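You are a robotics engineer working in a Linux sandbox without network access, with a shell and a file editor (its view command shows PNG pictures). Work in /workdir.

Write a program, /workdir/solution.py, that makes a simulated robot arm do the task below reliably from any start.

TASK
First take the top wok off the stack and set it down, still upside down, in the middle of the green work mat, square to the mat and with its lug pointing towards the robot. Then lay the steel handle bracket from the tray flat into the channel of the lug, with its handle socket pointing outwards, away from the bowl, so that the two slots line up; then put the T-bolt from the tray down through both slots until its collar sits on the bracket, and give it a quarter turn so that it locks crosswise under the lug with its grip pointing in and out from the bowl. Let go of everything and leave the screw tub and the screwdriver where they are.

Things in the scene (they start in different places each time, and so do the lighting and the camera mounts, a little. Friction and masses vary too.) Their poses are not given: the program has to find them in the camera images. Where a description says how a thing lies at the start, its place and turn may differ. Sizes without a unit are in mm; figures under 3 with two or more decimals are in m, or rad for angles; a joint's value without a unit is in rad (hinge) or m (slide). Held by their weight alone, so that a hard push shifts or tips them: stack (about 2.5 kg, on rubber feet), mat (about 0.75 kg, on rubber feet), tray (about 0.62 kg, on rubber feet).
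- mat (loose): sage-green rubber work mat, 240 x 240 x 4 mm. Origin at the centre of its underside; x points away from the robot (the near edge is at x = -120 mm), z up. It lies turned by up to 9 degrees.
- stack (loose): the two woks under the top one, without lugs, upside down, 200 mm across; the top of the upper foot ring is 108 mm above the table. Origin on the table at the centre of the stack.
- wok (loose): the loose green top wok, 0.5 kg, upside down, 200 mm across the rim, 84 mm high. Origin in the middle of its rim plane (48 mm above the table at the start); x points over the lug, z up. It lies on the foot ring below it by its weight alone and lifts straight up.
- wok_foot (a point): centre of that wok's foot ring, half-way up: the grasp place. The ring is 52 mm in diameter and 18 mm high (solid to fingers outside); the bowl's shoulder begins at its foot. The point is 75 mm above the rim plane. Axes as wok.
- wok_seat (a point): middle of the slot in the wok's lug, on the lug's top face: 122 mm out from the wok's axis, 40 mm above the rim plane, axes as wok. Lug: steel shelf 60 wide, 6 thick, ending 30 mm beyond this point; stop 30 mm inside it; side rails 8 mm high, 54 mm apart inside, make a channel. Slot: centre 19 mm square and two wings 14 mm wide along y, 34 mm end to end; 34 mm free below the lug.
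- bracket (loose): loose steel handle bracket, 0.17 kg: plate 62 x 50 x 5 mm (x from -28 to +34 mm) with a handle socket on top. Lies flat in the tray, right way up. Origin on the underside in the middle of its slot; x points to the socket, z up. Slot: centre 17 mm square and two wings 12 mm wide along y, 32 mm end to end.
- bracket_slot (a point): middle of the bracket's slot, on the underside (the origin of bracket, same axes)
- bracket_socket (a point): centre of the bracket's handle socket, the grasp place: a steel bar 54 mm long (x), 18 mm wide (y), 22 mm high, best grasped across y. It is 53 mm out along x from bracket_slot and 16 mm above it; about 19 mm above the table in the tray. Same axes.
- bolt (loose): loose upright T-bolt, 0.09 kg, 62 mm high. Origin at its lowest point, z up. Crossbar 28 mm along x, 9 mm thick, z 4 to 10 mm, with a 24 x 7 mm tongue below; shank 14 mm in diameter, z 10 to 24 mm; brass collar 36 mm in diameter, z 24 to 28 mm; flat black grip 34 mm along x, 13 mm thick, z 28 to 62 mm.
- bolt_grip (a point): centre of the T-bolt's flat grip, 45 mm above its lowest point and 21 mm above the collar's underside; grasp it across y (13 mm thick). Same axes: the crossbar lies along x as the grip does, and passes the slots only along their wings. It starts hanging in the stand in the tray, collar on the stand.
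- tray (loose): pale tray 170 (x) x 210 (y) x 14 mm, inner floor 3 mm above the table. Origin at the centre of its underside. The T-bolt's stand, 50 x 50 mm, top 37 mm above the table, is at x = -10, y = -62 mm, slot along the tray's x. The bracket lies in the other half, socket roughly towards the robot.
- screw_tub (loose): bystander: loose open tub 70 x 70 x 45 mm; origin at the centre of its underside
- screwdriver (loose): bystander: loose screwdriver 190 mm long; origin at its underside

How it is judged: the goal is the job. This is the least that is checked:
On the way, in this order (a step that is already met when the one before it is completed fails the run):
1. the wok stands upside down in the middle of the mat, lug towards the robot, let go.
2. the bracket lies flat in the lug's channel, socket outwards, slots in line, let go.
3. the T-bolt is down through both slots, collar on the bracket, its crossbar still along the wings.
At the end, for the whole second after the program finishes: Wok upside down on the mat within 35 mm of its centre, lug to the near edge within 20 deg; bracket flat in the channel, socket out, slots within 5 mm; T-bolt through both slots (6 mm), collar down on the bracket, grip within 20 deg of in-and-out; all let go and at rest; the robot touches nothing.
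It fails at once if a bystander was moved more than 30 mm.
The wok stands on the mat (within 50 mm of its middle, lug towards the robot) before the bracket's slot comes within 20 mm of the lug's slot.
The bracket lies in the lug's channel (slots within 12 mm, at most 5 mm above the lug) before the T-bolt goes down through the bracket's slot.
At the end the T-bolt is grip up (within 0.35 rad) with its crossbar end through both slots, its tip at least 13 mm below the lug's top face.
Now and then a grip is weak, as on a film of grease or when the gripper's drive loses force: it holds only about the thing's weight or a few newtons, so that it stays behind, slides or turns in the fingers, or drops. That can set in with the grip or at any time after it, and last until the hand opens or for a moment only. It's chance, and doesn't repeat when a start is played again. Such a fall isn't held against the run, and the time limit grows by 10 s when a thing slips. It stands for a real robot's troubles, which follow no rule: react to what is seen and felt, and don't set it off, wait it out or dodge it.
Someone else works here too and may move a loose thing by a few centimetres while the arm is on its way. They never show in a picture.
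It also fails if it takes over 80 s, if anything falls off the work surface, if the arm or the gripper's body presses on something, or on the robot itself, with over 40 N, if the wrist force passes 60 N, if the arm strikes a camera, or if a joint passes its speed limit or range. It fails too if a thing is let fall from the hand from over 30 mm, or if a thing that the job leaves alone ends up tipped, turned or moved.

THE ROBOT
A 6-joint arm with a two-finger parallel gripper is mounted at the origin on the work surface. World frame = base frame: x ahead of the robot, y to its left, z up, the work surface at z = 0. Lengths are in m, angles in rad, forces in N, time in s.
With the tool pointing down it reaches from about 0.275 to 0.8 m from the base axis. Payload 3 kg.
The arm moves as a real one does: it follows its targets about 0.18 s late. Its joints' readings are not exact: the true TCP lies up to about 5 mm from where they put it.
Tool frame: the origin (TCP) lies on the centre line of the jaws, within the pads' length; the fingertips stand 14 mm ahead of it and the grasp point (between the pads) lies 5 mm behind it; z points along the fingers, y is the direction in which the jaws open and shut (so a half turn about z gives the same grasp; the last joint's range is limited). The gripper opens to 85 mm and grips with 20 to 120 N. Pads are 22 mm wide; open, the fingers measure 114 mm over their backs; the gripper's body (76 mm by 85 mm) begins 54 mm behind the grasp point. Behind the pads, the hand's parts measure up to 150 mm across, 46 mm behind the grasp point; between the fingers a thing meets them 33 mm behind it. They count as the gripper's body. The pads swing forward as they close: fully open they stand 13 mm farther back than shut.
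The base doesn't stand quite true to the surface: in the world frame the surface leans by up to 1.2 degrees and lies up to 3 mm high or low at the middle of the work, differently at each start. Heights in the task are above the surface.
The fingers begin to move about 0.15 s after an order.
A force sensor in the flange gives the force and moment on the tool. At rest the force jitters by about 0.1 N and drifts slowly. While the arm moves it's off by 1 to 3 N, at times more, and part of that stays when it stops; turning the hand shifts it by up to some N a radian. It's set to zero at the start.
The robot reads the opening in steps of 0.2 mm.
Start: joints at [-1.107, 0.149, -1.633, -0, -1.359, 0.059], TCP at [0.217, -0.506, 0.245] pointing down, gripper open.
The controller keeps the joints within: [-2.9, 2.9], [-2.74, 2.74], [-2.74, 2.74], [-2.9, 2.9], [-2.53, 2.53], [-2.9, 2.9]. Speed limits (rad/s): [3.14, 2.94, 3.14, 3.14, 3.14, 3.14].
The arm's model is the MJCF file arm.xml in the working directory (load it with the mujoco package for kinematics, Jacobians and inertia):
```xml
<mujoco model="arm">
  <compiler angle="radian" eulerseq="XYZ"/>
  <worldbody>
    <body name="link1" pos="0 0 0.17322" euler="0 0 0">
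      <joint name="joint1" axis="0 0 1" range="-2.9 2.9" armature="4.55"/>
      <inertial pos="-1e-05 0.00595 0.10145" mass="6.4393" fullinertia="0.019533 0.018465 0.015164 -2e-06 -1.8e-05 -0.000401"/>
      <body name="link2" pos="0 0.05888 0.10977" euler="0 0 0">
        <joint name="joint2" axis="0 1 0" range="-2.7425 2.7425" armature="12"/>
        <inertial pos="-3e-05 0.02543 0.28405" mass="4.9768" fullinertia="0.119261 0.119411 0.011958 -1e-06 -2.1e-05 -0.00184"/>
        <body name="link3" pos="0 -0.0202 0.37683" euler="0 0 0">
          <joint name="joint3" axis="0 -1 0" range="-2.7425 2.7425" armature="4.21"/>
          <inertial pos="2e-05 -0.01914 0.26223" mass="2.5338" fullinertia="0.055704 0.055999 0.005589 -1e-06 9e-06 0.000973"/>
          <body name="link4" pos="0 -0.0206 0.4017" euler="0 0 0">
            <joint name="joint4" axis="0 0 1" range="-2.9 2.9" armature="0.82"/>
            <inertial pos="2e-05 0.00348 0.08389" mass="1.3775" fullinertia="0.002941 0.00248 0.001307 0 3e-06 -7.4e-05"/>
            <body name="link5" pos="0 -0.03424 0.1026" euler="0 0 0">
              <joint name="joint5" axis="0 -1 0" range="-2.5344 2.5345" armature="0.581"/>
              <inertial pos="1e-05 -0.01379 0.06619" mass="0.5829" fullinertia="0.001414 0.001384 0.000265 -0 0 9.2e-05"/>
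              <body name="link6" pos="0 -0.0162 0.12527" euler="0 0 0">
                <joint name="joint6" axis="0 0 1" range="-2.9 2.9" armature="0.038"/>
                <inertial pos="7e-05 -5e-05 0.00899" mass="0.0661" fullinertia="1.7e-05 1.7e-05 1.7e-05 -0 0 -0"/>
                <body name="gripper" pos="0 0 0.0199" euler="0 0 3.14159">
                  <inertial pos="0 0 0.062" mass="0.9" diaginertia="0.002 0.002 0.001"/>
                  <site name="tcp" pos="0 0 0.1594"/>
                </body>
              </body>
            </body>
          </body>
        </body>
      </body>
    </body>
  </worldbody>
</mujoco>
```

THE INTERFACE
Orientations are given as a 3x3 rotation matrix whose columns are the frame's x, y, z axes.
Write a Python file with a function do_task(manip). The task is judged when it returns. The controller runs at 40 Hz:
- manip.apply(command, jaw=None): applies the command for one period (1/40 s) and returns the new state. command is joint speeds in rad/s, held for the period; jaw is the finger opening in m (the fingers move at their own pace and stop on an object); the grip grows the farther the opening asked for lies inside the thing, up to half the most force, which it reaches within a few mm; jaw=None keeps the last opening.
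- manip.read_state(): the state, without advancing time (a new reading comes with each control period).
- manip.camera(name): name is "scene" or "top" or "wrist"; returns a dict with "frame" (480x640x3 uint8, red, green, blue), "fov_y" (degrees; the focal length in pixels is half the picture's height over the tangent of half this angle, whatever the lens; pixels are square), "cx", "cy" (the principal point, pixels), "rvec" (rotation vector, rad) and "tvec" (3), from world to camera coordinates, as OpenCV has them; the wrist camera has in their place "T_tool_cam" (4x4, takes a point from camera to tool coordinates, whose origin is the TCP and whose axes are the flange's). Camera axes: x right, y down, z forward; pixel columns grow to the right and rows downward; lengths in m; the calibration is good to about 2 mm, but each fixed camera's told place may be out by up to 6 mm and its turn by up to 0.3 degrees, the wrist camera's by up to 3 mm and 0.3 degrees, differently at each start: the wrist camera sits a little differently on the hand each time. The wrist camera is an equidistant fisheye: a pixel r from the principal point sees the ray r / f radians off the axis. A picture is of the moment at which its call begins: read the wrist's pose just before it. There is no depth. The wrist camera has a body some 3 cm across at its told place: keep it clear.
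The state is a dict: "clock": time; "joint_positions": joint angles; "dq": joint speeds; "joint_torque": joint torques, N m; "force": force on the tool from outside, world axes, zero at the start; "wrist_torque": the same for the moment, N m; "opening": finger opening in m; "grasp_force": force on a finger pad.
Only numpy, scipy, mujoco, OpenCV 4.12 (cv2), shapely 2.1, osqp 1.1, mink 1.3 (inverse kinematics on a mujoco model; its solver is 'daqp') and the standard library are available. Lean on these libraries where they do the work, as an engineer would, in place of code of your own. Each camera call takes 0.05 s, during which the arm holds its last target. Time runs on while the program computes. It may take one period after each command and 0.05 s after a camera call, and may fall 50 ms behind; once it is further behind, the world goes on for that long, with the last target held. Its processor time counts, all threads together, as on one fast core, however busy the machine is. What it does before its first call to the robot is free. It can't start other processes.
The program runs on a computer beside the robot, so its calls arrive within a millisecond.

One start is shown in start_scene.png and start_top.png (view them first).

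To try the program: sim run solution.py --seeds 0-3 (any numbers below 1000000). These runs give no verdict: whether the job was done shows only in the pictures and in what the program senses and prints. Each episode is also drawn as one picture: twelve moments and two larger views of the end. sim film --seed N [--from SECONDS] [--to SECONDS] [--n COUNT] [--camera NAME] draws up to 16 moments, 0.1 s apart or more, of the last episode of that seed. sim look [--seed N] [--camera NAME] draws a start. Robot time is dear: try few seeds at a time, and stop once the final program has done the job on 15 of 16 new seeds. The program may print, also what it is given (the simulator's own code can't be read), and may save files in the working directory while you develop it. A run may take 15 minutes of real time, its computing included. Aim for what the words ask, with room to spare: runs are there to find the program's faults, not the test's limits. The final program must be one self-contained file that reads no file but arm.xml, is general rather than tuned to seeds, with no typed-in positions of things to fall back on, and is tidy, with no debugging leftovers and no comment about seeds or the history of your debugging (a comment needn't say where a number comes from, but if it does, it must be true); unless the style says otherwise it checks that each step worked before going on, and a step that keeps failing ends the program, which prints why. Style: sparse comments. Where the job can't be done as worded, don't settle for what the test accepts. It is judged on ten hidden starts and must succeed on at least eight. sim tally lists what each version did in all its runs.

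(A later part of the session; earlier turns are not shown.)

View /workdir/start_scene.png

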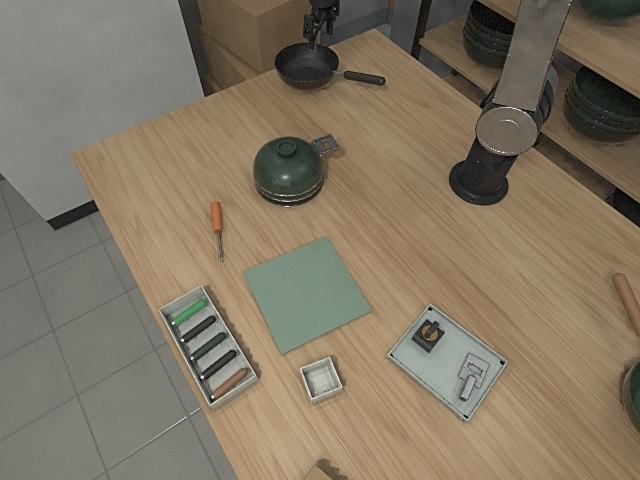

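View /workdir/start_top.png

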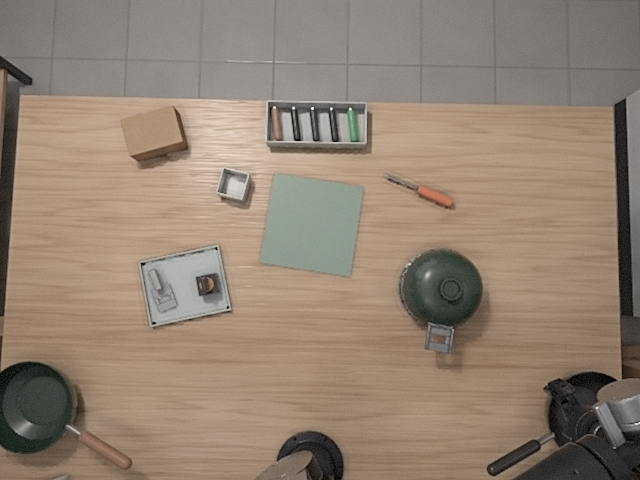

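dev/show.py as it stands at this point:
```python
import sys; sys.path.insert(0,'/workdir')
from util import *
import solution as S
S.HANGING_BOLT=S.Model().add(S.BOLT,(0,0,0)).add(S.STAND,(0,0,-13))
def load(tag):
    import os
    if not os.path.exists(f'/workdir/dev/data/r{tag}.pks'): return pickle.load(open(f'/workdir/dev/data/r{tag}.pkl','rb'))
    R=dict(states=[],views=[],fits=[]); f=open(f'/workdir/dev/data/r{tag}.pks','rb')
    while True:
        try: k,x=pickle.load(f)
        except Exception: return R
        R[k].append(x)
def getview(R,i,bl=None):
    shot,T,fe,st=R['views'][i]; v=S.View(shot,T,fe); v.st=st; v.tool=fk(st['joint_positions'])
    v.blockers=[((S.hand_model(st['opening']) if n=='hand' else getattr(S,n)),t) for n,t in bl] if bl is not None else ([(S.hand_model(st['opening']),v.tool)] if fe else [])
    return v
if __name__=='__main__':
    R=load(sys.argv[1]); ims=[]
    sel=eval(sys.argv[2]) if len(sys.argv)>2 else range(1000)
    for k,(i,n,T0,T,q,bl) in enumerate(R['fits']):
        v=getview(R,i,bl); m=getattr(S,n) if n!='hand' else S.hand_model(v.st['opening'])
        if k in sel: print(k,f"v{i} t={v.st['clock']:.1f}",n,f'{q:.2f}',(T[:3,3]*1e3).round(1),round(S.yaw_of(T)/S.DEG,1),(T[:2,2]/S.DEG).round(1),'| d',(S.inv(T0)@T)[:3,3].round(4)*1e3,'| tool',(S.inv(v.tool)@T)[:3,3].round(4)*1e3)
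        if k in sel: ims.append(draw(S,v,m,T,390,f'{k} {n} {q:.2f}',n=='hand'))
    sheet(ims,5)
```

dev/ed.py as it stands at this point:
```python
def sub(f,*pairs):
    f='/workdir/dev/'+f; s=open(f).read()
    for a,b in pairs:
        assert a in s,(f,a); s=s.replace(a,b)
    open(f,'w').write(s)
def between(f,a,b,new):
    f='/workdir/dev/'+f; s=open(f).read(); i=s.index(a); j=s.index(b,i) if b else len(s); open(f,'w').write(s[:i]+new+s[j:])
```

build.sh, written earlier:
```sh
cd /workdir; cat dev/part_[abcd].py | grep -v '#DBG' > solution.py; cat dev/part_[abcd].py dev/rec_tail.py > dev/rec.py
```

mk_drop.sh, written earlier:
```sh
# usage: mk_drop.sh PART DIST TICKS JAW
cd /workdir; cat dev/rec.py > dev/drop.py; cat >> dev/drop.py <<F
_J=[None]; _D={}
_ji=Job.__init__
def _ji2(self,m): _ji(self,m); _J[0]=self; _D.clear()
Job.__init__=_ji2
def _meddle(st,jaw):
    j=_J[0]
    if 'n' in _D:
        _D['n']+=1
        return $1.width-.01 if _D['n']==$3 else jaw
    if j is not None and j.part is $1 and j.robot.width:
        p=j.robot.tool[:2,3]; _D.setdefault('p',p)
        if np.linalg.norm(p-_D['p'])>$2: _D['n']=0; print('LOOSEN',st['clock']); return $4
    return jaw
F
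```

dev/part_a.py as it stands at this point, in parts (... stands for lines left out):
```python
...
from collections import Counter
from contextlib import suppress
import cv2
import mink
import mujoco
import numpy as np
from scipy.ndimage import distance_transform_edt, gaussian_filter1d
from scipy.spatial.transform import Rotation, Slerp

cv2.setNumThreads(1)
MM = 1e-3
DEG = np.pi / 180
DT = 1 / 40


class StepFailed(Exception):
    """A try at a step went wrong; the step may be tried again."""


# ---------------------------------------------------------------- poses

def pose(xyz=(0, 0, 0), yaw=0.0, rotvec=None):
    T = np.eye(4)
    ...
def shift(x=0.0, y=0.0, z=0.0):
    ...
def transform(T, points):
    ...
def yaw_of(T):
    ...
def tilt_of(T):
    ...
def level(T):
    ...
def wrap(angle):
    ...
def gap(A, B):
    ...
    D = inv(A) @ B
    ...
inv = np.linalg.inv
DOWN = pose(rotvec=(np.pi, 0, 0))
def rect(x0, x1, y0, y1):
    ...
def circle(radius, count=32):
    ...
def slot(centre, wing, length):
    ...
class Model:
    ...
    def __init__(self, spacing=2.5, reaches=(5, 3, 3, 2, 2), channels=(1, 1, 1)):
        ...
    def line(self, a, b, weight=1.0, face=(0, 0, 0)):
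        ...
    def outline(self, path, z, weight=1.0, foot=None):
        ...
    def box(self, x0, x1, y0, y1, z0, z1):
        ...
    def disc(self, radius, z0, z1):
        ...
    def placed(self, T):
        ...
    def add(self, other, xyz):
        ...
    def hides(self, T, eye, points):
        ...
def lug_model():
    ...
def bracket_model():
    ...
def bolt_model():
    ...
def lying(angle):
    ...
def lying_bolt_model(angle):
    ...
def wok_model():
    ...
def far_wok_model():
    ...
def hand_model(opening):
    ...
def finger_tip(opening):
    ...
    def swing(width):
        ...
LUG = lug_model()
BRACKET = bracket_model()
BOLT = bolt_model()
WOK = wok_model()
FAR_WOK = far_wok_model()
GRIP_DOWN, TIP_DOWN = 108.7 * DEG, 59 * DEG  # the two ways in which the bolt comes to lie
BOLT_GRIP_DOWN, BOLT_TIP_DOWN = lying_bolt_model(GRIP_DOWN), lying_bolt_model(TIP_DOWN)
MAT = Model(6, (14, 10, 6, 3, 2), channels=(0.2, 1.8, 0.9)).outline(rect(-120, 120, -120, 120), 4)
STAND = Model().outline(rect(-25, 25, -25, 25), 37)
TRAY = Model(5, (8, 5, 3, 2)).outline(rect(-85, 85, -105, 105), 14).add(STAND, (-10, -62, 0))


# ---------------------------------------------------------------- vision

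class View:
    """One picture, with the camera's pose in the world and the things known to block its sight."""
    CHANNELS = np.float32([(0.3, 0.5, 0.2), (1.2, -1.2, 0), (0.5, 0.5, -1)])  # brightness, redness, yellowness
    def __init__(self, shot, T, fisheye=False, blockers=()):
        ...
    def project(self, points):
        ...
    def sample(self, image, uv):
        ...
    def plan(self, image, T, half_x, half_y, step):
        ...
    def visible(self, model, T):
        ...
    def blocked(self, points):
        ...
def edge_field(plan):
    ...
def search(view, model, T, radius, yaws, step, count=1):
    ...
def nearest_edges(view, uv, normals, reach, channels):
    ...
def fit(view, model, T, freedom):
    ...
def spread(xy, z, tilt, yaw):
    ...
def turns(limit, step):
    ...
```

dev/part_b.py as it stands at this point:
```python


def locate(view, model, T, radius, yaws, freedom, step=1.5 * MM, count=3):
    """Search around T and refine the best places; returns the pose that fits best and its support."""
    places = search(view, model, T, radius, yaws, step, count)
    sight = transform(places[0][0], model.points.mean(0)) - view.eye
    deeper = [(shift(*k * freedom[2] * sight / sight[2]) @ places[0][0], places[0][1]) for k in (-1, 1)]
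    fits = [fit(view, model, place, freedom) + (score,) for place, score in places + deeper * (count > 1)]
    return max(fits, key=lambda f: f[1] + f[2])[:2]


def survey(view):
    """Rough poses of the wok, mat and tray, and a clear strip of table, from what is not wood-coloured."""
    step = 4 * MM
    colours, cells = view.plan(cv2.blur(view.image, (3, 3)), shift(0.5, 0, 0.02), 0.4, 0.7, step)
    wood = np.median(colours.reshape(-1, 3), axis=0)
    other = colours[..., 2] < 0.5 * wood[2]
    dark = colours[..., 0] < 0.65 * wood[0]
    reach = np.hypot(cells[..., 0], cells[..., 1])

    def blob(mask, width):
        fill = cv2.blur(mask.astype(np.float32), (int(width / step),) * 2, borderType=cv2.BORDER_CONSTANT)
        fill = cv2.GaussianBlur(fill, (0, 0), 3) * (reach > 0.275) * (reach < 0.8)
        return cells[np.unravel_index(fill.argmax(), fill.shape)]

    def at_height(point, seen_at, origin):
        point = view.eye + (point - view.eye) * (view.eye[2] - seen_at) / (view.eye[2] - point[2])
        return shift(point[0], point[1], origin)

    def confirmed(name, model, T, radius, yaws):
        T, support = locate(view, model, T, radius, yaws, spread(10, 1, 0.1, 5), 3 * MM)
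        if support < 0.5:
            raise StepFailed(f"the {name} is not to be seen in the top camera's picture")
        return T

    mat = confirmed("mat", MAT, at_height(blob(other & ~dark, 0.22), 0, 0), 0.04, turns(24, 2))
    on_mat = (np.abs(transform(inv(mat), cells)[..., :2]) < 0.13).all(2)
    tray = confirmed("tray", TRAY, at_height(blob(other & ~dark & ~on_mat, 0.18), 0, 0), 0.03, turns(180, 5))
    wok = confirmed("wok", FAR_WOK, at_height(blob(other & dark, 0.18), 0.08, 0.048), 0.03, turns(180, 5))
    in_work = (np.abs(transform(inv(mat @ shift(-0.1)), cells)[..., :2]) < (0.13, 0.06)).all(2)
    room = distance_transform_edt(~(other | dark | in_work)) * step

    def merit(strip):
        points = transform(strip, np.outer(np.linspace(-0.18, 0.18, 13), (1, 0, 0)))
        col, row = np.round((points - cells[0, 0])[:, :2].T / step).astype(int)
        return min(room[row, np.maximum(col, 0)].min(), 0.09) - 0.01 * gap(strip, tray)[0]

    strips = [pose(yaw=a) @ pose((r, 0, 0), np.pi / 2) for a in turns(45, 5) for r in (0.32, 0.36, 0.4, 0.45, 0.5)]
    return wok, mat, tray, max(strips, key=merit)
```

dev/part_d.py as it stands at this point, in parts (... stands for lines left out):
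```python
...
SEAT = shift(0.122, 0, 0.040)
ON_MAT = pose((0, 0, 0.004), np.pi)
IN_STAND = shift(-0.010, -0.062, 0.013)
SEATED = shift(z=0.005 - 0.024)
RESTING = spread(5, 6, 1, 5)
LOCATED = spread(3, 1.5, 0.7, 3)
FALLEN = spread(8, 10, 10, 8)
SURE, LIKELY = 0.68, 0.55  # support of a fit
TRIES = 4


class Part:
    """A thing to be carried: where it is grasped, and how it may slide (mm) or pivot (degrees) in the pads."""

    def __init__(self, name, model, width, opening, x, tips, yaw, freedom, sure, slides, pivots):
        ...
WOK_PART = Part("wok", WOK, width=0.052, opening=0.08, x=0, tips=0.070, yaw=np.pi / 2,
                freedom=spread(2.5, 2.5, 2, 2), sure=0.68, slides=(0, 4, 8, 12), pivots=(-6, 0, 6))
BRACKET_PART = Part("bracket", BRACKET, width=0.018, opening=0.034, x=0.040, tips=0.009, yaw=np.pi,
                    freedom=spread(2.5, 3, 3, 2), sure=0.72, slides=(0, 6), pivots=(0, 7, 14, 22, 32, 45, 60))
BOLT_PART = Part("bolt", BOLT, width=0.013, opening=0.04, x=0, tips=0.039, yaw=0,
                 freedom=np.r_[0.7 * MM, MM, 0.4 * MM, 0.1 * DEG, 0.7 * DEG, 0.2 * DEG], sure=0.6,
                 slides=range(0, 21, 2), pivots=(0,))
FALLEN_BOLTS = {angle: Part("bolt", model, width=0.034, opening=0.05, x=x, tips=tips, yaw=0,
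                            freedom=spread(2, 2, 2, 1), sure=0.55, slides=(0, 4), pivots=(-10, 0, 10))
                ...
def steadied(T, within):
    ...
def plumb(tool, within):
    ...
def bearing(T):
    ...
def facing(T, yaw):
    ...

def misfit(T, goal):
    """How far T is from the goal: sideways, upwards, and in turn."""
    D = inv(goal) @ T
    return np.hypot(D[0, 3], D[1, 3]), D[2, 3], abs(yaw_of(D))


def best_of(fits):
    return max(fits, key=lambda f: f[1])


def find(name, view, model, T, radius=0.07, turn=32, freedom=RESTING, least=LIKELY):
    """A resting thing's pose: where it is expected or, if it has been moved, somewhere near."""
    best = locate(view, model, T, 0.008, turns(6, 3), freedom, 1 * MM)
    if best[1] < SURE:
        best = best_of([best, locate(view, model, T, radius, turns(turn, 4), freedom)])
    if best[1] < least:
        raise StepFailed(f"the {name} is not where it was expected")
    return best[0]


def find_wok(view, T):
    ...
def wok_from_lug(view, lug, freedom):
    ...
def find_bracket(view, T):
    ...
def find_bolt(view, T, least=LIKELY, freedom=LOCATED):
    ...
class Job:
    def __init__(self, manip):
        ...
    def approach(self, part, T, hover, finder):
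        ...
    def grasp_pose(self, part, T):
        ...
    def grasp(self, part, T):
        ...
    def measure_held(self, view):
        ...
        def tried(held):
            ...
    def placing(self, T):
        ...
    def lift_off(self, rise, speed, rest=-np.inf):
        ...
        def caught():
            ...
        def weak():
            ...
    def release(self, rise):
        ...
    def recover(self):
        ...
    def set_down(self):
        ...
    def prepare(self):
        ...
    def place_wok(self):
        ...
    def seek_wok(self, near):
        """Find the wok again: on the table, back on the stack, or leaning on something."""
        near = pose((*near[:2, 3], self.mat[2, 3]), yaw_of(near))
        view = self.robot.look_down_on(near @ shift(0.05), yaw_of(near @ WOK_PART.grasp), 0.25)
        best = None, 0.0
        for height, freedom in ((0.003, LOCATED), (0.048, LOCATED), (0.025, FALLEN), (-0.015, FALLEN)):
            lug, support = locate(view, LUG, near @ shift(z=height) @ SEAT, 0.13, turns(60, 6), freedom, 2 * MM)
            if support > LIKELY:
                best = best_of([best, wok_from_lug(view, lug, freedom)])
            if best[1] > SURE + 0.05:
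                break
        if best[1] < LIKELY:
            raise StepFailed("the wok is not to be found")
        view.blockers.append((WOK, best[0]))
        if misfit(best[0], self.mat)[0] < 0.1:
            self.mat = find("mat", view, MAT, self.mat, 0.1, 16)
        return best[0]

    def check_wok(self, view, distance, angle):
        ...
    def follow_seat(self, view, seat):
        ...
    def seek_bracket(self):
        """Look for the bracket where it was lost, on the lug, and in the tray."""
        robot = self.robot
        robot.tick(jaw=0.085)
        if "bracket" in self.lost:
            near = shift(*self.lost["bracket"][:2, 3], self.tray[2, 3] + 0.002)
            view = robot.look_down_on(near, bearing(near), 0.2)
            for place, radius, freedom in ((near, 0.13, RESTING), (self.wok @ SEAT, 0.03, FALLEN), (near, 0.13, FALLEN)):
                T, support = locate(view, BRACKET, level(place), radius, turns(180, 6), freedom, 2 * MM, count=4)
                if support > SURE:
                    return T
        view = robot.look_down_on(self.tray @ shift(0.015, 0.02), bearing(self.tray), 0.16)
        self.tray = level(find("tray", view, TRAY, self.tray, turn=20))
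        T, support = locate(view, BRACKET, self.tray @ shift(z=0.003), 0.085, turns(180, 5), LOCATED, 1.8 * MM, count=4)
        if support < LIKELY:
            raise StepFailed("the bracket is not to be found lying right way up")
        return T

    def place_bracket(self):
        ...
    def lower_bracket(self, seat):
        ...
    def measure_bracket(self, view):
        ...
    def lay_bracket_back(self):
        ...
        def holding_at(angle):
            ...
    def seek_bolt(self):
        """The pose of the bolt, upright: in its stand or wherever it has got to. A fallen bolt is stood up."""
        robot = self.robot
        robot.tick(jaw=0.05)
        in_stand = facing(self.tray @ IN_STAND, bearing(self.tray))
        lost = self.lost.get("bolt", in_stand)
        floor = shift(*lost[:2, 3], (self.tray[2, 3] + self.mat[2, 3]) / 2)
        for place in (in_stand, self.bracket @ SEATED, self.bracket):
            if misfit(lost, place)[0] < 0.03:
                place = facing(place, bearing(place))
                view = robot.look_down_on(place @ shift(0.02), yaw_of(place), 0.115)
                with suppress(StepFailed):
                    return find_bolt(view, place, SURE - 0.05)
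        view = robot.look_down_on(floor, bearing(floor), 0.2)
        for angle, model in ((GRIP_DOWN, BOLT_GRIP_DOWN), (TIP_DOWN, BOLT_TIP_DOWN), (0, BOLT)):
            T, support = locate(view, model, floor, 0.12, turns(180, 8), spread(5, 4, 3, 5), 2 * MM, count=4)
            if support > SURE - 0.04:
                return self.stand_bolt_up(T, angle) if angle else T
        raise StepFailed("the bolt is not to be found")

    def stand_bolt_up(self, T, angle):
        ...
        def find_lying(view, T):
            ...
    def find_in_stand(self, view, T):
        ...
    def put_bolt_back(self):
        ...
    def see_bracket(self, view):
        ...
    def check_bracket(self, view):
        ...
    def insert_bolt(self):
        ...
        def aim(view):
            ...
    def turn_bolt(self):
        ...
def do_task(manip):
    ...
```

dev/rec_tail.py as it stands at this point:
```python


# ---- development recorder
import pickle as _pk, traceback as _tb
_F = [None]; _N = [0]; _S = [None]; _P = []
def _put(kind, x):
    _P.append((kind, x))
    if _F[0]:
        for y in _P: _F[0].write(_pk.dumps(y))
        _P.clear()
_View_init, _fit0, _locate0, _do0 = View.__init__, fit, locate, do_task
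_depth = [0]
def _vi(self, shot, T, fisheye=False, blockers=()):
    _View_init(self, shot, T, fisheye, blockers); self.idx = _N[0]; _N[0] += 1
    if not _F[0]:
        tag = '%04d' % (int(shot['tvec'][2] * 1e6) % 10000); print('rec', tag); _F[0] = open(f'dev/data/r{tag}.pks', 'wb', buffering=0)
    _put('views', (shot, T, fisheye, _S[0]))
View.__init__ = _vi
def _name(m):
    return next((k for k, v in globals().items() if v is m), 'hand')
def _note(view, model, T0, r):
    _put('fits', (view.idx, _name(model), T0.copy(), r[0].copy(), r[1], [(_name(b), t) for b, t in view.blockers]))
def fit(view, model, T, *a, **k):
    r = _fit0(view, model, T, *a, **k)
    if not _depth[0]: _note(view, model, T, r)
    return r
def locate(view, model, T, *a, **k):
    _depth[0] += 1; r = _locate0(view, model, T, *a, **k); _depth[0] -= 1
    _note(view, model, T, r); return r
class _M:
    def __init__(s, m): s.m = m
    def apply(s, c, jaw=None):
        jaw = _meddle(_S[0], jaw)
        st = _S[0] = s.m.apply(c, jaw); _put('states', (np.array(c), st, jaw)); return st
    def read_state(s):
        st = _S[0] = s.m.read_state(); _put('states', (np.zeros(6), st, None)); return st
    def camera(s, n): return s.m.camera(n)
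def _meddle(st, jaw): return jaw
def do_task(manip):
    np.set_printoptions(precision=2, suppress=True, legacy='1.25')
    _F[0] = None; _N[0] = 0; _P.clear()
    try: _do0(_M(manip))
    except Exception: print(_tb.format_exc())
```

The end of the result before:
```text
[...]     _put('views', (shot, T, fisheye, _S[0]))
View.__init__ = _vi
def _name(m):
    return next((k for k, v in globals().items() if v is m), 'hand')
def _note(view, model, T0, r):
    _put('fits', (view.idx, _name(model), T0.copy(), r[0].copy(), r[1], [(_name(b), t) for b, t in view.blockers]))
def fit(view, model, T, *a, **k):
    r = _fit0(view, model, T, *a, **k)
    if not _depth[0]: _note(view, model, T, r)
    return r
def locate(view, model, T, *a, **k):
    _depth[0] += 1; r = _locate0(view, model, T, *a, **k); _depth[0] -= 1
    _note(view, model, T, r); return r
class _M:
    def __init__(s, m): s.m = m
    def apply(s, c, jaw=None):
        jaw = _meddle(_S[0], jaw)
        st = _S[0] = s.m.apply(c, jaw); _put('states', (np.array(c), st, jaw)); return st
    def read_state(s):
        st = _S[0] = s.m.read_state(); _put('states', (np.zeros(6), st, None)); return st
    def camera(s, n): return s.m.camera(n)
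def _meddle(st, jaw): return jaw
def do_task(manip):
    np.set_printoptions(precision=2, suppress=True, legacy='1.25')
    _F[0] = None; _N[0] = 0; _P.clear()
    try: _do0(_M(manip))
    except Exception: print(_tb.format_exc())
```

```bash
cd /workdir/dev && python show.py 0444 "range(12,24)"
```

View /workdir/m.png

```text
12 v6 t=11.0 LUG 0.84 [513.2  54.6  41.4] 172.9 [-0.2  0.2] | d [0.4 0.2 0.8] | tool [ 69.6  82.1 120.9]
13 v6 t=11.0 WOK 0.83 [634.3  39.4   1.8] 173.0 [-0.2  0.5] | d [-0.1  0.2  0.3] | tool [ 70.4 -40.  160.7]
14 v7 t=12.1 LUG 0.84 [513.6  55.1  41.7] 172.8 [-0.1  0.2] | d [-0.3 -0.8 -0.1] | tool [  1.2 121.5  71.7]
15 v7 t=12.1 WOK 0.81 [634.7  40.    2. ] 173.0 [-0.2  0.3] | d [-0.  -0.3  0.3] | tool [  1.5  -0.5 111.5]
16 v8 t=14.4 WOK 0.77 [635.2  40.1  11.7] 173.0 [-0.3  0.2] | d [-0.4  0.3 -1.6] | tool [ 0.3 -0.4 82. ]
17 v9 t=15.7 WOK 0.77 [616.2  -4.1  31.9] -177.1 [-0.3  0.2] | d [ 0.1 -0.1 -0.2] | tool [ 0.2 -0.3 82.2]
18 v9 t=15.7 MAT 0.91 [615.2  -3.6  -1.9] 2.9 [-0.3  0.4] | d [ 0.4  0.6 -0.1] | tool [ -0.4   0.8 116. ]
19 v10 t=18.5 LUG 0.81 [493.6  -9.8  41.6] -177.3 [ 0.2 -0.2] | d [ 0.3  0.1 -0.4] | tool [  0.3 122.  103.1]
20 v10 t=18.5 WOK 0.81 [615.6  -3.8   2. ] -177.1 [-0.2  0.1] | d [-0.2 -0.4  0.5] | tool [  0.4  -0.2 142.3]
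21 v10 t=18.5 MAT 0.84 [615.1  -3.7  -2. ] 2.8 [-0.3  0.4] | d [-0.1 -0.  -0.1] | tool [  0.3   0.2 146.3]
22 v11 t=20.3 TRAY 0.81 [504.8 331.5  -4.9] 5.0 [-0.2  0.4] | d [ 1.9 -4.  -4.1] | tool [ 46.3  13.9 165.4]
23 v11 t=20.3 BRACKET 0.52 [504.8 373.3  -1.9] -51.1 [-0.3 -0.2] | d [ 3.6 41.7  0. ] | tool [ 69.2 -21.  162.5]
```

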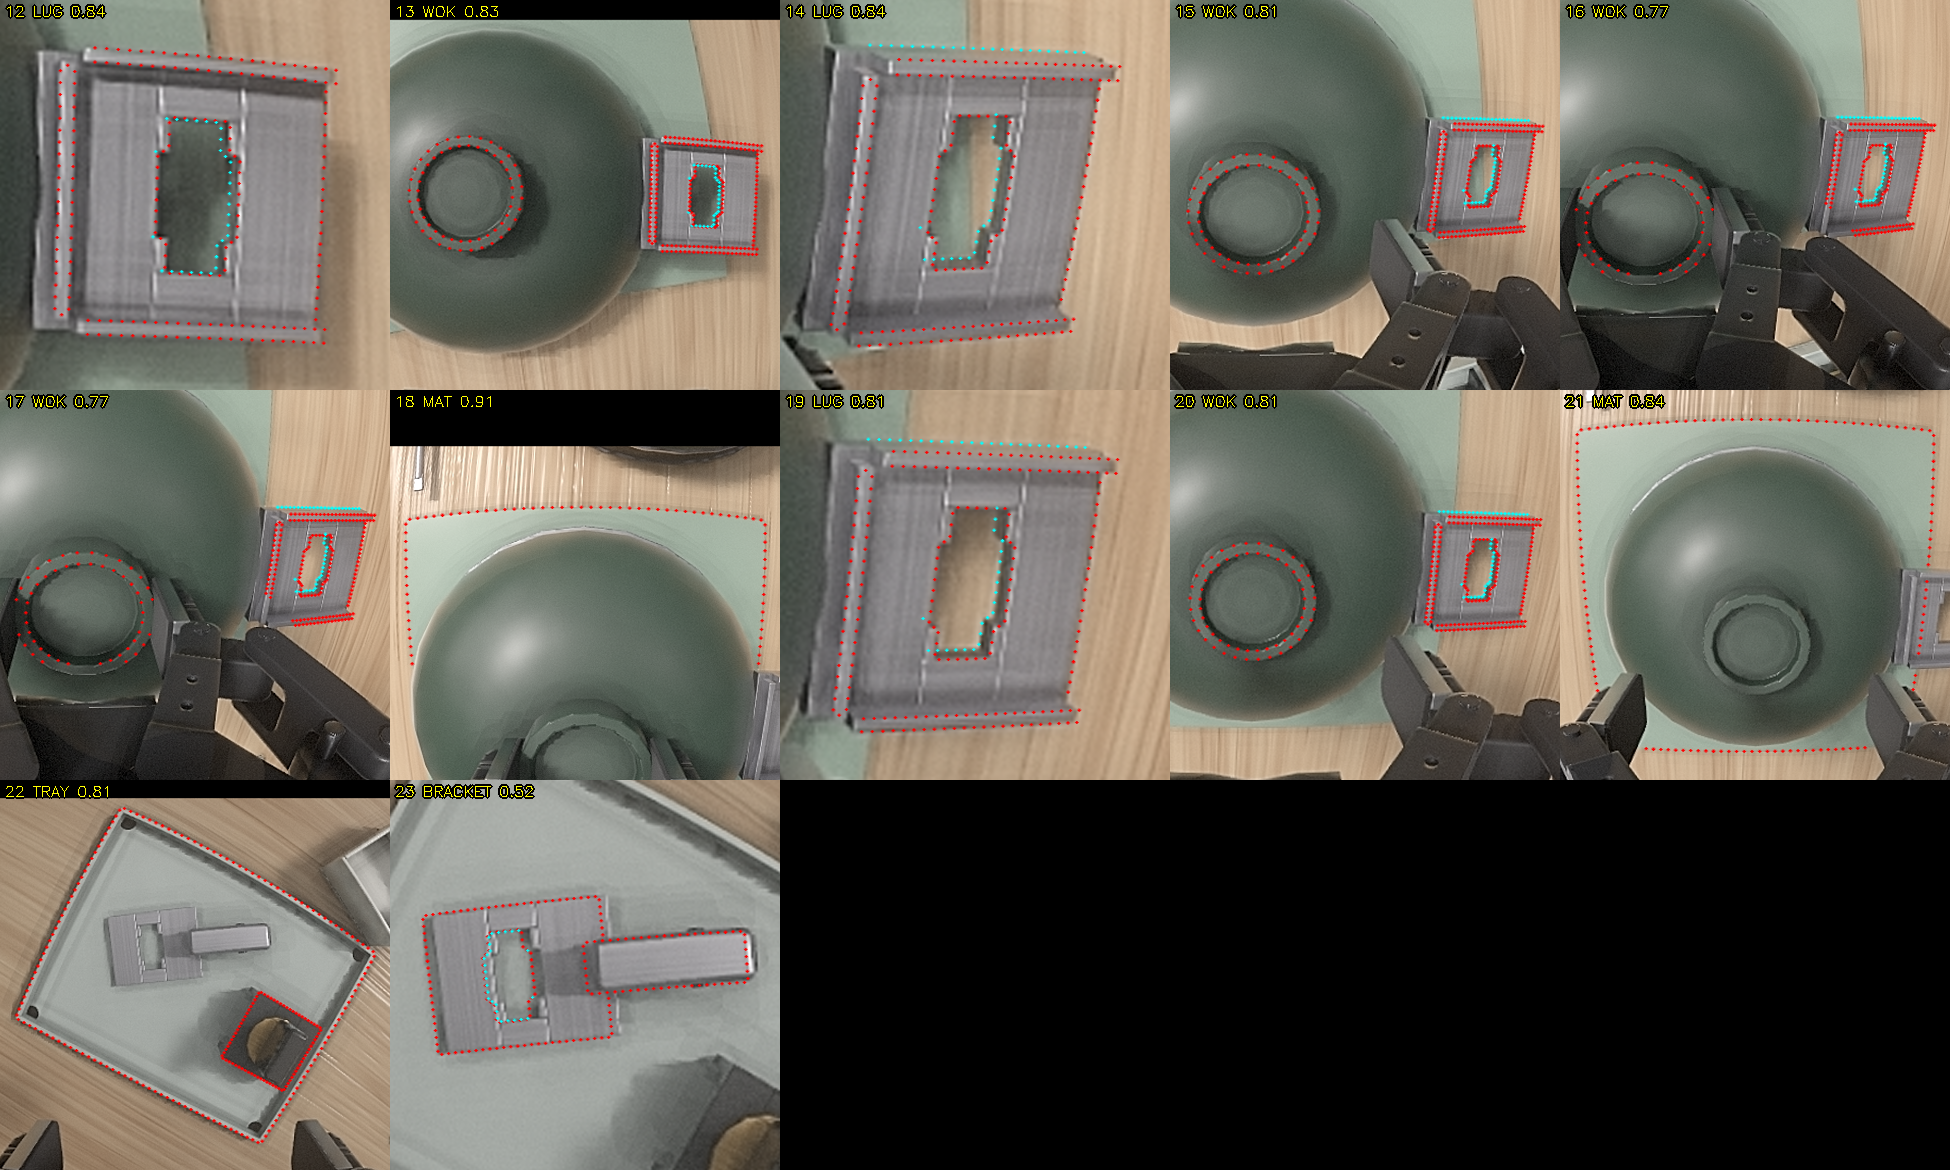

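```bash
cd /workdir/dev && cat > t_br.py <<'E'
from show import *
import time
R=load('0444'); ims=[]
for k,(i,n,T0,T,q,bl) in enumerate(R['fits']):
    if n!='BRACKET': continue
    v=getview(R,i,bl)
    pl=S.search(v,S.BRACKET,T0,0.085,S.turns(180,5),1.8e-3,4)
    print(k,q,[(((S.inv(T)@p)[:2,3]*1e3).round(1),round(S.yaw_of(S.inv(T)@p)/S.DEG),round(s,2)) for p,s in pl])
    t=time.time()
    T2,q2=S.locate(v,S.BRACKET,T,0.008,S.turns(6,3),S.LOCATED,1e-3)
    print('   fine',q2,(S.inv(T)@T2)[:3,3]*1e3,time.time()-t)
    ims.append(draw(S,v,S.BRACKET,T2,500,f'{q2:.2f}'))
    for dx in (1,2,3,4):
        T3,q3=S.fit(v,S.BRACKET,T@S.shift(dx*1e-3),S.LOCATED); print('    ',dx,round(q3,2),((S.inv(T)@T3)[:3,3]*1e3).round(1))
sheet(ims,4)
E
python t_br.py
```

View /workdir/m.png

```text
23 0.5188770009556674 [(array([ 85.3, -76.9]), -34, np.float64(0.36)), (array([ 0.2, -0.2]), 1, np.float64(0.33)), (array([ 86.8, -77.9]), 146, np.float64(0.3)), (array([ 82.3, -81.3]), -34, np.float64(0.3))]
   fine 0.7183739504506511 [3.3869 0.0059 0.6251] 0.1144559383392334
     1 0.72 [ 3.1  0.  -0.7]
     2 0.71 [ 3.2  0.  -0.6]
     3 0.73 [ 3.2 -0.  -0.5]
     4 0.72 [ 3.3 -0.  -0.5]
25 0.535855529915696 [(array([ 85.8, -76.4]), -34, np.float64(0.35)), (array([ 0.4, -0.1]), 1, np.float64(0.33)), (array([ 87.3, -77.4]), 146, np.float64(0.29)), (array([ 82.8, -80.9]), -29, np.float64(0.29))]
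   fine 0.7244153883874691 [ 3.178   0.1224 -1.4854] 0.10970139503479004
     1 0.71 [ 3.1  0.1 -0.6]
     2 0.72 [ 3.2  0.1 -0.6]
     3 0.73 [ 3.2  0.1 -0.6]
     4 0.72 [ 3.3  0.1 -0.5]
27 0.5381079660428147 [(array([ 86.5, -78. ]), -34, np.float64(0.36)), (array([-0.6, -0.9]), 1, np.float64(0.32)), (array([ 89.5, -80. ]), 146, np.float64(0.29)), (array([ 83.6, -82.5]), -29, np.float64(0.28))]
   fine 0.7028460458333042 [3.6839 0.0711 1.6418] 0.09735321998596191
     1 0.56 [0.1 0.  0.6]
     2 0.71 [3.6 0.1 0.7]
     3 0.7 [3.6 0.1 0.7]
     4 0.7 [3.6 0.1 0.7]
29 0.5438501796071431 [(array([ 84.1, -80.8]), -35, np.float64(0.35)), (array([0.5, 0.5]), 0, np.float64(0.32)), (array([ 87. , -82.8]), 145, np.float64(0.28)), (array([ 81. , -85.2]), -30, np.float64(0.28))]
   fine 0.7096584262798459 [ 3.6904 -0.1148  1.5244] 0.10586237907409668
     1 0.55 [ 0.1 -0.   0.6]
     2 0.7 [ 3.6 -0.1  0.6]
     3 0.7 [ 3.6 -0.1  0.6]
     4 0.7 [ 3.6 -0.1  0.6]
```

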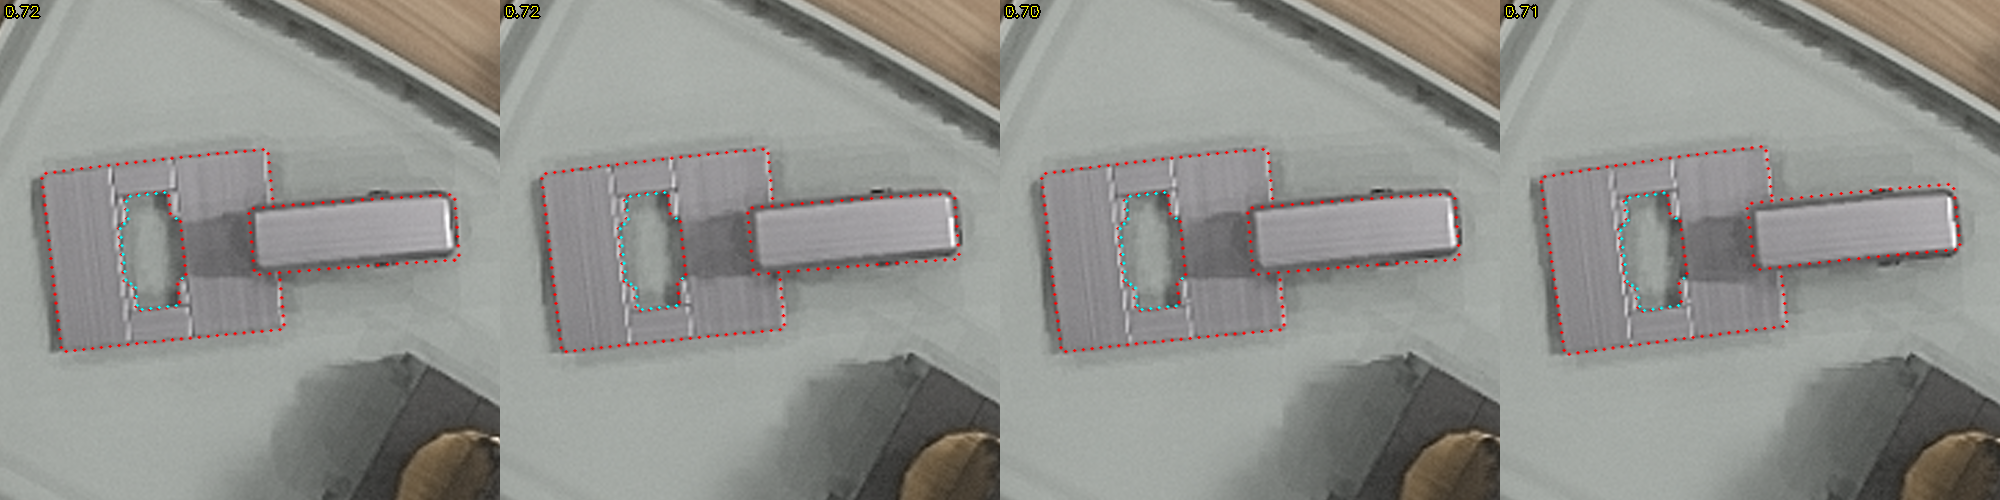

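```bash
cd /workdir/dev && python - <<'E'
from ed import *
sub('part_a.py',("STAND = Model().outline(rect(-25, 25, -25, 25), 37)","STAND = Model().outline(rect(-25, 25, -25, 25), 37).box(-24, 24, -24, 24, 0, 36)"))
sub('part_b.py',('''def survey(view):''','''def best_of(fits):
    return max(fits, key=lambda f: f[1])


def hunt(view, model, T, radius, yaws, freedom, step=2 * MM):
    """Search a wide area coarsely and, unless that leaves no doubt, finely around the likeliest places."""
    fits = [fit(view, model, place, freedom) for place, _ in search(view, model, T, radius, yaws, step, 6)]
    best = best_of(fits)
    for _ in range(2):
        if best[1] > SURE + 0.05 or not fits:
            break
        place = best_of(fits)[0]
        best = best_of([best, locate(view, model, place, 0.006, turns(3, 3), freedom, 1 * MM)])
        fits = [f for f in fits if gap(f[0], place)[0] > 0.01]
    return best


def survey(view):'''))
sub('part_a.py',("DT = 1 / 40\n","DT = 1 / 40\nSURE, LIKELY = 0.68, 0.55  # support of a fit\n"))
sub('part_d.py',("SURE, LIKELY = 0.68, 0.55  # support of a fit\n",""),
('''def best_of(fits):
    return max(fits, key=lambda f: f[1])


''',''),
("locate(view, model, T, radius, turns(turn, 4), freedom)])","hunt(view, model, T, radius, turns(turn, 4), freedom, 1.5 * MM)])"),
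("locate(view, LUG, near @ shift(z=height) @ SEAT, 0.13, turns(60, 6), freedom, 2 * MM)","hunt(view, LUG, near @ shift(z=height) @ SEAT, 0.13, turns(60, 6), freedom)"),
("locate(view, BRACKET, level(place), radius, turns(180, 6), freedom, 2 * MM, count=4)","hunt(view, BRACKET, level(place), radius, turns(180, 6), freedom)"),
("        T, support = locate(view, BRACKET, self.tray @ shift(z=0.003), 0.085, turns(180, 5), LOCATED, 1.8 * MM, count=4)",
 "        view.blockers.append((STAND_AREA, self.tray @ IN_STAND))\n        T, support = hunt(view, BRACKET, self.tray @ shift(z=0.003), 0.085, turns(180, 5), LOCATED, 1.5 * MM)"),
("locate(view, model, floor, 0.12, turns(180, 8), spread(5, 4, 3, 5), 2 * MM, count=4)","hunt(view, model, floor, 0.12, turns(180, 8), spread(5, 4, 3, 5))"))
sub('part_a.py',("STAND = Model().outline(rect(-25, 25, -25, 25), 37).box(-24, 24, -24, 24, 0, 36)","STAND = Model().outline(rect(-25, 25, -25, 25), 37)\nSTAND_AREA = Model().box(-29, 29, -29, 29, -13, 26).box(-19, 19, -9, 9, 26, 63)  # about the hanging bolt"))
s=open('rec_tail.py').read()
s=s.replace("class _M:","""_hunt0 = hunt
def hunt(view, model, T, *a, **k):
    _depth[0] += 1; r = _hunt0(view, model, T, *a, **k); _depth[0] -= 1
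    if not _depth[0]: _note(view, model, T, r)
    return r
class _M:""").replace("_depth[0] -= 1\n    _note(view, model, T, r); return r","_depth[0] -= 1\n    if not _depth[0]: _note(view, model, T, r)\n    return r")
open('rec_tail.py','w').write(s)
E
cd .. && sh dev/build.sh && cd dev && ls data/*.pks | wc -l && cat > t_br2.py <<'E'
from show import *
import time,glob
for f in sorted(glob.glob('data/r*.pks')):
    R=load(f[6:10]); F=R['fits']
    for k,(i,n,T0,T,q,bl) in enumerate(F):
        if n=='BRACKET' and F[k-1][1]=='TRAY' and F[k-1][0]==i:
            v=getview(R,i,[b for b in bl if b[0]=='hand']); tray=S.level(F[k-1][3])
            v.blockers.append((S.STAND_AREA,tray@S.IN_STAND))
            out=[]
            for step in (1.5e-3,2e-3):
                pl=S.search(v,S.BRACKET,T0,0.085,S.turns(180,5),step,6)
                t=time.time(); T2,q2=S.hunt(v,S.BRACKET,T0,0.085,S.turns(180,5),S.LOCATED,step); t=time.time()-t
                out.append(f"{q2:.2f} d={S.gap(T,T2)[0]*1e3:.1f} t={t:.2f} "+' '.join(f"{s:.2f}{'*' if S.gap(p,T2)[0]<.006 and S.gap(p,T2)[1]<.2 else ''}" for p,s in pl))
            D=S.inv(tray)@T2
            print(f,f'{q:.2f}',(D[:2,3]*1e3).round(),round(S.yaw_of(D)/S.DEG),' | '.join(out)); break
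E
python t_br2.py
```

```text
13
data/r0444.pks 0.52 [ 5. 39.] -56 0.73 d=3.8 t=0.91 0.34* 0.30* 0.26 0.25* 0.23 0.23 | 0.73 d=3.7 t=0.60 0.33* 0.25 0.24* 0.23 0.22 0.21
data/r1859.pks 0.80 [26. 44.] 176 0.86 d=0.3 t=0.71 0.48* 0.39* 0.38* 0.35 0.30* 0.30* | 0.86 d=0.3 t=0.44 0.45* 0.37* 0.32 0.32 0.32* 0.30
data/r3589.pks 0.85 [10. 43.] -141 0.85 d=0.8 t=0.57 0.61* 0.46 0.38* 0.37 0.33* 0.33* | 0.85 d=0.8 t=0.42 0.59* 0.45 0.38* 0.34 0.32 0.30
data/r4248.pks 0.74 [29. 45.] 177 0.74 d=0.0 t=0.58 0.48* 0.44* 0.34* 0.33* 0.32* 0.32* | 0.74 d=0.0 t=0.64 0.44* 0.41* 0.33* 0.32 0.31* 0.28*
data/r6229.pks 0.70 [22. 39.] -162 0.72 d=0.8 t=0.91 0.36* 0.28* 0.28* 0.26 0.26 0.24 | 0.70 d=0.1 t=0.83 0.35* 0.27 0.25 0.25 0.24* 0.23
data/r6807.pks 0.86 [27. 44.] 174 0.86 d=1.0 t=0.94 0.55* 0.40* 0.40* 0.37 0.37* 0.31 | 0.85 d=1.1 t=0.67 0.51* 0.39* 0.35 0.35 0.33 0.31*
data/r7045.pks 0.74 [24. 44.] 173 0.75 d=1.0 t=0.95 0.44* 0.34* 0.32* 0.32* 0.32 0.29* | 0.75 d=0.9 t=0.67 0.42* 0.32* 0.32* 0.29* 0.29* 0.28
data/r7645.pks 0.78 [25. 43.] -164 0.82 d=0.6 t=0.96 0.44* 0.35* 0.30 0.27* 0.27* 0.25* | 0.77 d=0.7 t=0.63 0.39* 0.27 0.26 0.25 0.25 0.25
data/r7814.pks 0.76 [15. 42.] 172 0.76 d=1.1 t=0.59 0.43* 0.31 0.30* 0.30* 0.30* 0.29 | 0.77 d=0.9 t=0.42 0.40* 0.36* 0.30* 0.27 0.27* 0.26*
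data/r9746.pks 0.82 [17. 39.] 179 0.82 d=0.0 t=0.85 0.53* 0.53* 0.40* 0.40* 0.38 0.31* | 0.82 d=0.0 t=0.64 0.48* 0.46* 0.35 0.34* 0.34* 0.29*
```

```bash
cd /workdir/dev && python - <<'E'
from ed import *
sub('part_d.py',("turns(180, 5), LOCATED, 1.5 * MM)","turns(180, 5), LOCATED)"))
E
cd .. && sh dev/build.sh && sh dev/mk_drop.sh BOLT_PART 0.06 10 0.0135 && sim run dev/drop.py --seeds 14 2>&1 | tail -40
```

```text
seed 14: ran (42.58 s, 6.31 s of it while the program computed)
  peaks (forces smoothed over 0.04 s; joint_speed as a share of its limit): {'wrist_N': 23.42, 'joint_speed': 0.73}
  printed:
    rec 0444
    0.9 s, prepare: done
    wok on mat 0.6 0.0
    11.9 s, place_wok: done
    lug at hover [-0.12 -0.48  0.35] 0.74
    bracket at touch True [-0.55 -0.26  1.53]
    bracket in seat [-0.71 -0.45  0.35] 0.3
    26.2 s, place_bracket: done
    LOOSEN 32.625
    33.1 s, insert_bolt: the thing slipped out of the fingers
    35.7 s, insert_bolt: the bolt is not to be found
    38.2 s, insert_bolt: the bolt is not to be found
    39.8 s, insert_bolt: the bolt is not to be found
    giving up: insert_bolt keeps failing
seed 14 drawn, picture: /workdir/pics/film_22_14.png
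1 run
```

View /workdir/pics/film_22_14.png

```bash
cd /workdir/dev && python show.py 0444 "range(14,50)"
```

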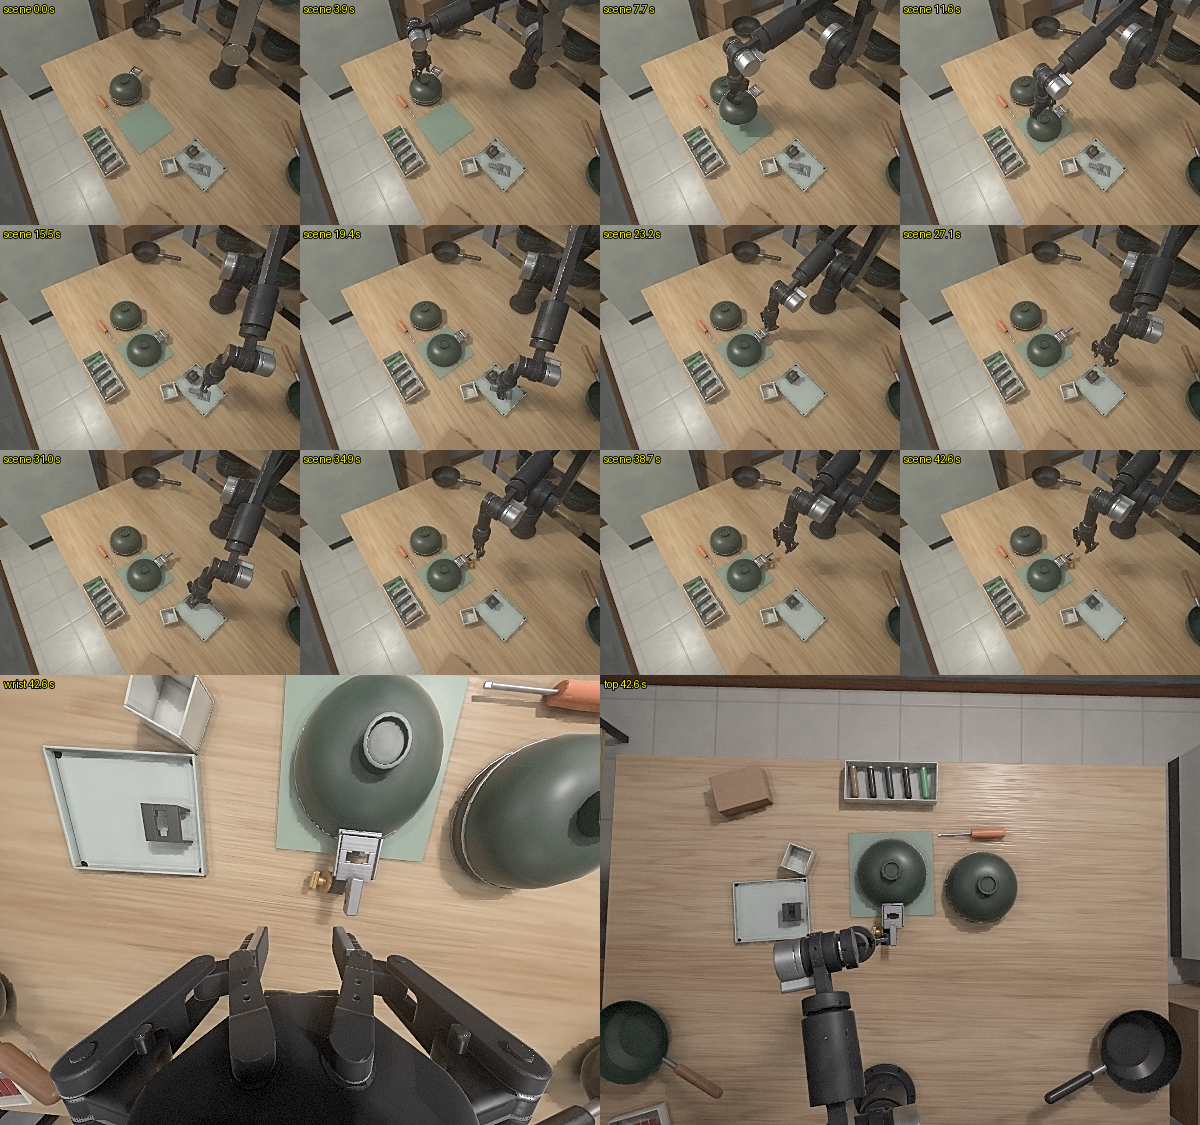

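```text
14 v7 t=13.7 TRAY 0.93 [504.8 331.4  -4.8] 5.0 [-0.3  0.5] | d [ 1.9 -4.  -3.9] | tool [ 46.2  13.4 165.1]
15 v7 t=13.7 BRACKET 0.72 [506.8 370.7  -2.6] -51.2 [-0.4 -0.5] | d [ 5.5 39.  -0.9] | tool [ 69.7 -18.2 162.9]
16 v8 t=16.1 BRACKET 0.75 [505.2 371.1  -3.4] -50.8 [-0.  -0.2] | d [-1.3 -1.  -0.8] | tool [ 39.9  -0.7 105. ]
17 v9 t=18.9 BRACKET 0.85 [505.5 371.3  10.9] -50.8 [0.6 0.3] | d [ 0.3 -0.2 -0.1] | tool [39.7 -0.2 23.2]
18 v10 t=21.5 BRACKET 0.83 [470.8  54.5  90.8] -176.9 [ 1.5 -2.4] | d [0.  0.1 0. ] | tool [39.7 -0.1 23.2]
19 v10 t=21.5 LUG 0.86 [494.3 -11.1  41.2] -177.4 [0.2 0.3] | d [-0.9  0.3 -0.4] | tool [59.6 66.7 72.8]
20 v11 t=23.2 BRACKET 0.87 [494.8 -10.8  60.7] -177.3 [-0.3 -0.7] | d [-0.2 -0.1  0.1] | tool [39.9 -0.2 23.1]
21 v11 t=23.2 LUG 0.74 [494.4 -10.6  41.6] -177.4 [ 0. -0.] | d [-0.1 -0.5  0.4] | tool [39.  -1.2 42.2]
22 v12 t=25.9 BRACKET 0.86 [495.  -10.6  41.6] -177.7 [-0.2  0.2] | d [-0.7 -0.5  0.4] | tool [38.9 -3.  69.7]
23 v13 t=27.5 BOLT 0.86 [500.7 268.4   8.2] 4.0 [0.  0.4] | d [ 0.3 -0.4  0. ] | tool [ 49.2  -0.2 116.7]
24 v14 t=28.4 BOLT 0.69 [499.9 268.6   7.1] 5.2 [0.1 0.3] | d [-0.7  0.3 -1.2] | tool [ 0.2  1.1 90.7]
25 v14 t=28.4 STAND 0.95 [500.6 268.7  -4.5] 4.9 [-0.   0.1] | d [0.7 0.  1.4] | tool [  0.8   1.1 102.2]
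26 v15 t=31.6 BOLT 0.62 [500.5 269.1  38.7] 5.0 [-0.1 -0. ] | d [ 0.3 -0.1 -0. ] | tool [ 0.3  0.1 53.3]
27 v16 t=35.7 BOLT_GRIP_DOWN 0.47 [490.7  -5.4   3.3] -3.0 [-2.7 -3. ] | d [ -7.  -76.3   6.5] | tool [ 50.7  73.4 194.8]
28 v16 t=35.7 BOLT_TIP_DOWN 0.55 [485.3 -15.1  -4.3] 91.8 [2.3 4.5] | d [-12.5 -86.   -1. ] | tool [ 44.   82.3 202.4]
29 v16 t=35.7 BOLT 0.52 [449.4  29.   -4.1] 179.7 [-1.6  4.6] | d [-48.4 -42.   -0.8] | tool [ 14.4  33.7 202.1]
30 v17 t=38.2 BOLT_GRIP_DOWN 0.64 [450.4  23.5  -0.2] 84.9 [-0.2 -0.8] | d [-47.3 -47.5   3. ] | tool [ 15.5  40.4 197.9]
31 v17 t=38.2 BOLT_TIP_DOWN 0.55 [485.  -15.5  -5.4] 91.7 [3.2 4.2] | d [-12.8 -86.4  -2.1] | tool [ 44.2  83.8 203.1]
32 v17 t=38.2 BOLT 0.46 [449.3  30.8  -5.4] 37.4 [1.  0.5] | d [-48.5 -40.1  -2.2] | tool [ 15.4  33.  203.1]
33 v18 t=39.8 BOLT_GRIP_DOWN 0.64 [450.2  22.4  -3.9] 84.3 [-1.4  0.4] | d [-47.6 -48.5  -0.6] | tool [ 15.1  41.4 201.6]
34 v18 t=39.8 BOLT_TIP_DOWN 0.56 [485.8 -15.3  -5.5] 91.9 [1.5 3.8] | d [-12.  -86.2  -2.3] | tool [ 45.1  83.8 203.3]
35 v18 t=39.8 BOLT 0.48 [449.2  31.   -5.7] 37.3 [0.8 0.2] | d [-48.6 -40.   -2.4] | tool [ 15.4  32.9 203.4]
```

```bash
cd /workdir/dev && python - <<'E'
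from ed import *
sub('part_d.py',("""        view = robot.look_down_on(floor, bearing(floor), 0.2)
""","""        view = robot.look_down_on(floor, bearing(floor), 0.2)
        view.blockers += [(WOK, self.wok), (BRACKET, self.bracket)]
"""))
E
cd .. && sh dev/build.sh; diff <(cat dev/e3.py | tail -45) /dev/null | head -70
```

```text
1,45d0
<     if _F[0]:
<         for y in _P: _F[0].write(_pk.dumps(y))
<         _P.clear()
< _View_init, _fit0, _locate0, _do0 = View.__init__, fit, locate, do_task
< _depth = [0]
< def _vi(self, shot, T, fisheye=False, blockers=()):
<     _View_init(self, shot, T, fisheye, blockers); self.idx = _N[0]; _N[0] += 1
<     if not _F[0]:
<         tag = '%04d' % (int(shot['tvec'][2] * 1e6) % 10000); print('rec', tag); _F[0] = open(f'dev/data/r{tag}.pks', 'wb', buffering=0)
<     _put('views', (shot, T, fisheye, _S[0]))
< View.__init__ = _vi
< def _name(m):
<     return next((k for k, v in globals().items() if v is m), 'hand')
< def _note(view, model, T0, r):
<     _put('fits', (view.idx, _name(model), T0.copy(), r[0].copy(), r[1], [(_name(b), t) for b, t in view.blockers]))
< def fit(view, model, T, *a, **k):
<     r = _fit0(view, model, T, *a, **k)
<     if not _depth[0]: _note(view, model, T, r)
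<     return r
< def locate(view, model, T, *a, **k):
<     _depth[0] += 1; r = _locate0(view, model, T, *a, **k); _depth[0] -= 1
<     _note(view, model, T, r); return r
< class _M:
<     def __init__(s, m): s.m = m
<     def apply(s, c, jaw=None):
<         jaw = _meddle(_S[0], jaw)
<         st = _S[0] = s.m.apply(c, jaw); _put('states', (np.array(c), st, jaw)); return st
<     def read_state(s):
<         st = _S[0] = s.m.read_state(); _put('states', (np.zeros(6), st, None)); return st
<     def camera(s, n): return s.m.camera(n)
< def _meddle(st, jaw): return jaw
< def do_task(manip):
<     np.set_printoptions(precision=2, suppress=True, legacy='1.25')
<     _F[0] = None; _N[0] = 0; _P.clear()
<     try: _do0(_M(manip))
<     except Exception: print(_tb.format_exc())
< def _do0(manip):
<     job=Job(manip); r=job.robot; job.prepare()
<     view=r.look_down_on(job.tray@shift(.015,.02),bearing(job.tray),.16); job.tray=level(find("tray",view,TRAY,job.tray,turn=20))
<     job.take_bolt(); r.rise_to(.12)
<     goal=pose((.36,0,.125),1.5)@DOWN; start,end=r.q,r.joints_for(goal); r.width=None
<     for s in r.profile(r.duration(end,1.5)):
<         r.tick(start+s*(end-start),.0135 if s>.6 else None)
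<     near=shift(*r.tool[:2,3],job.tray[2,3]); print(near[:3,3]); r.tick(jaw=.085); r.wait(.5)
<     r.look_down_on(near,0,.2); r.look_down_on(near,0,.1); r.top_view()
```

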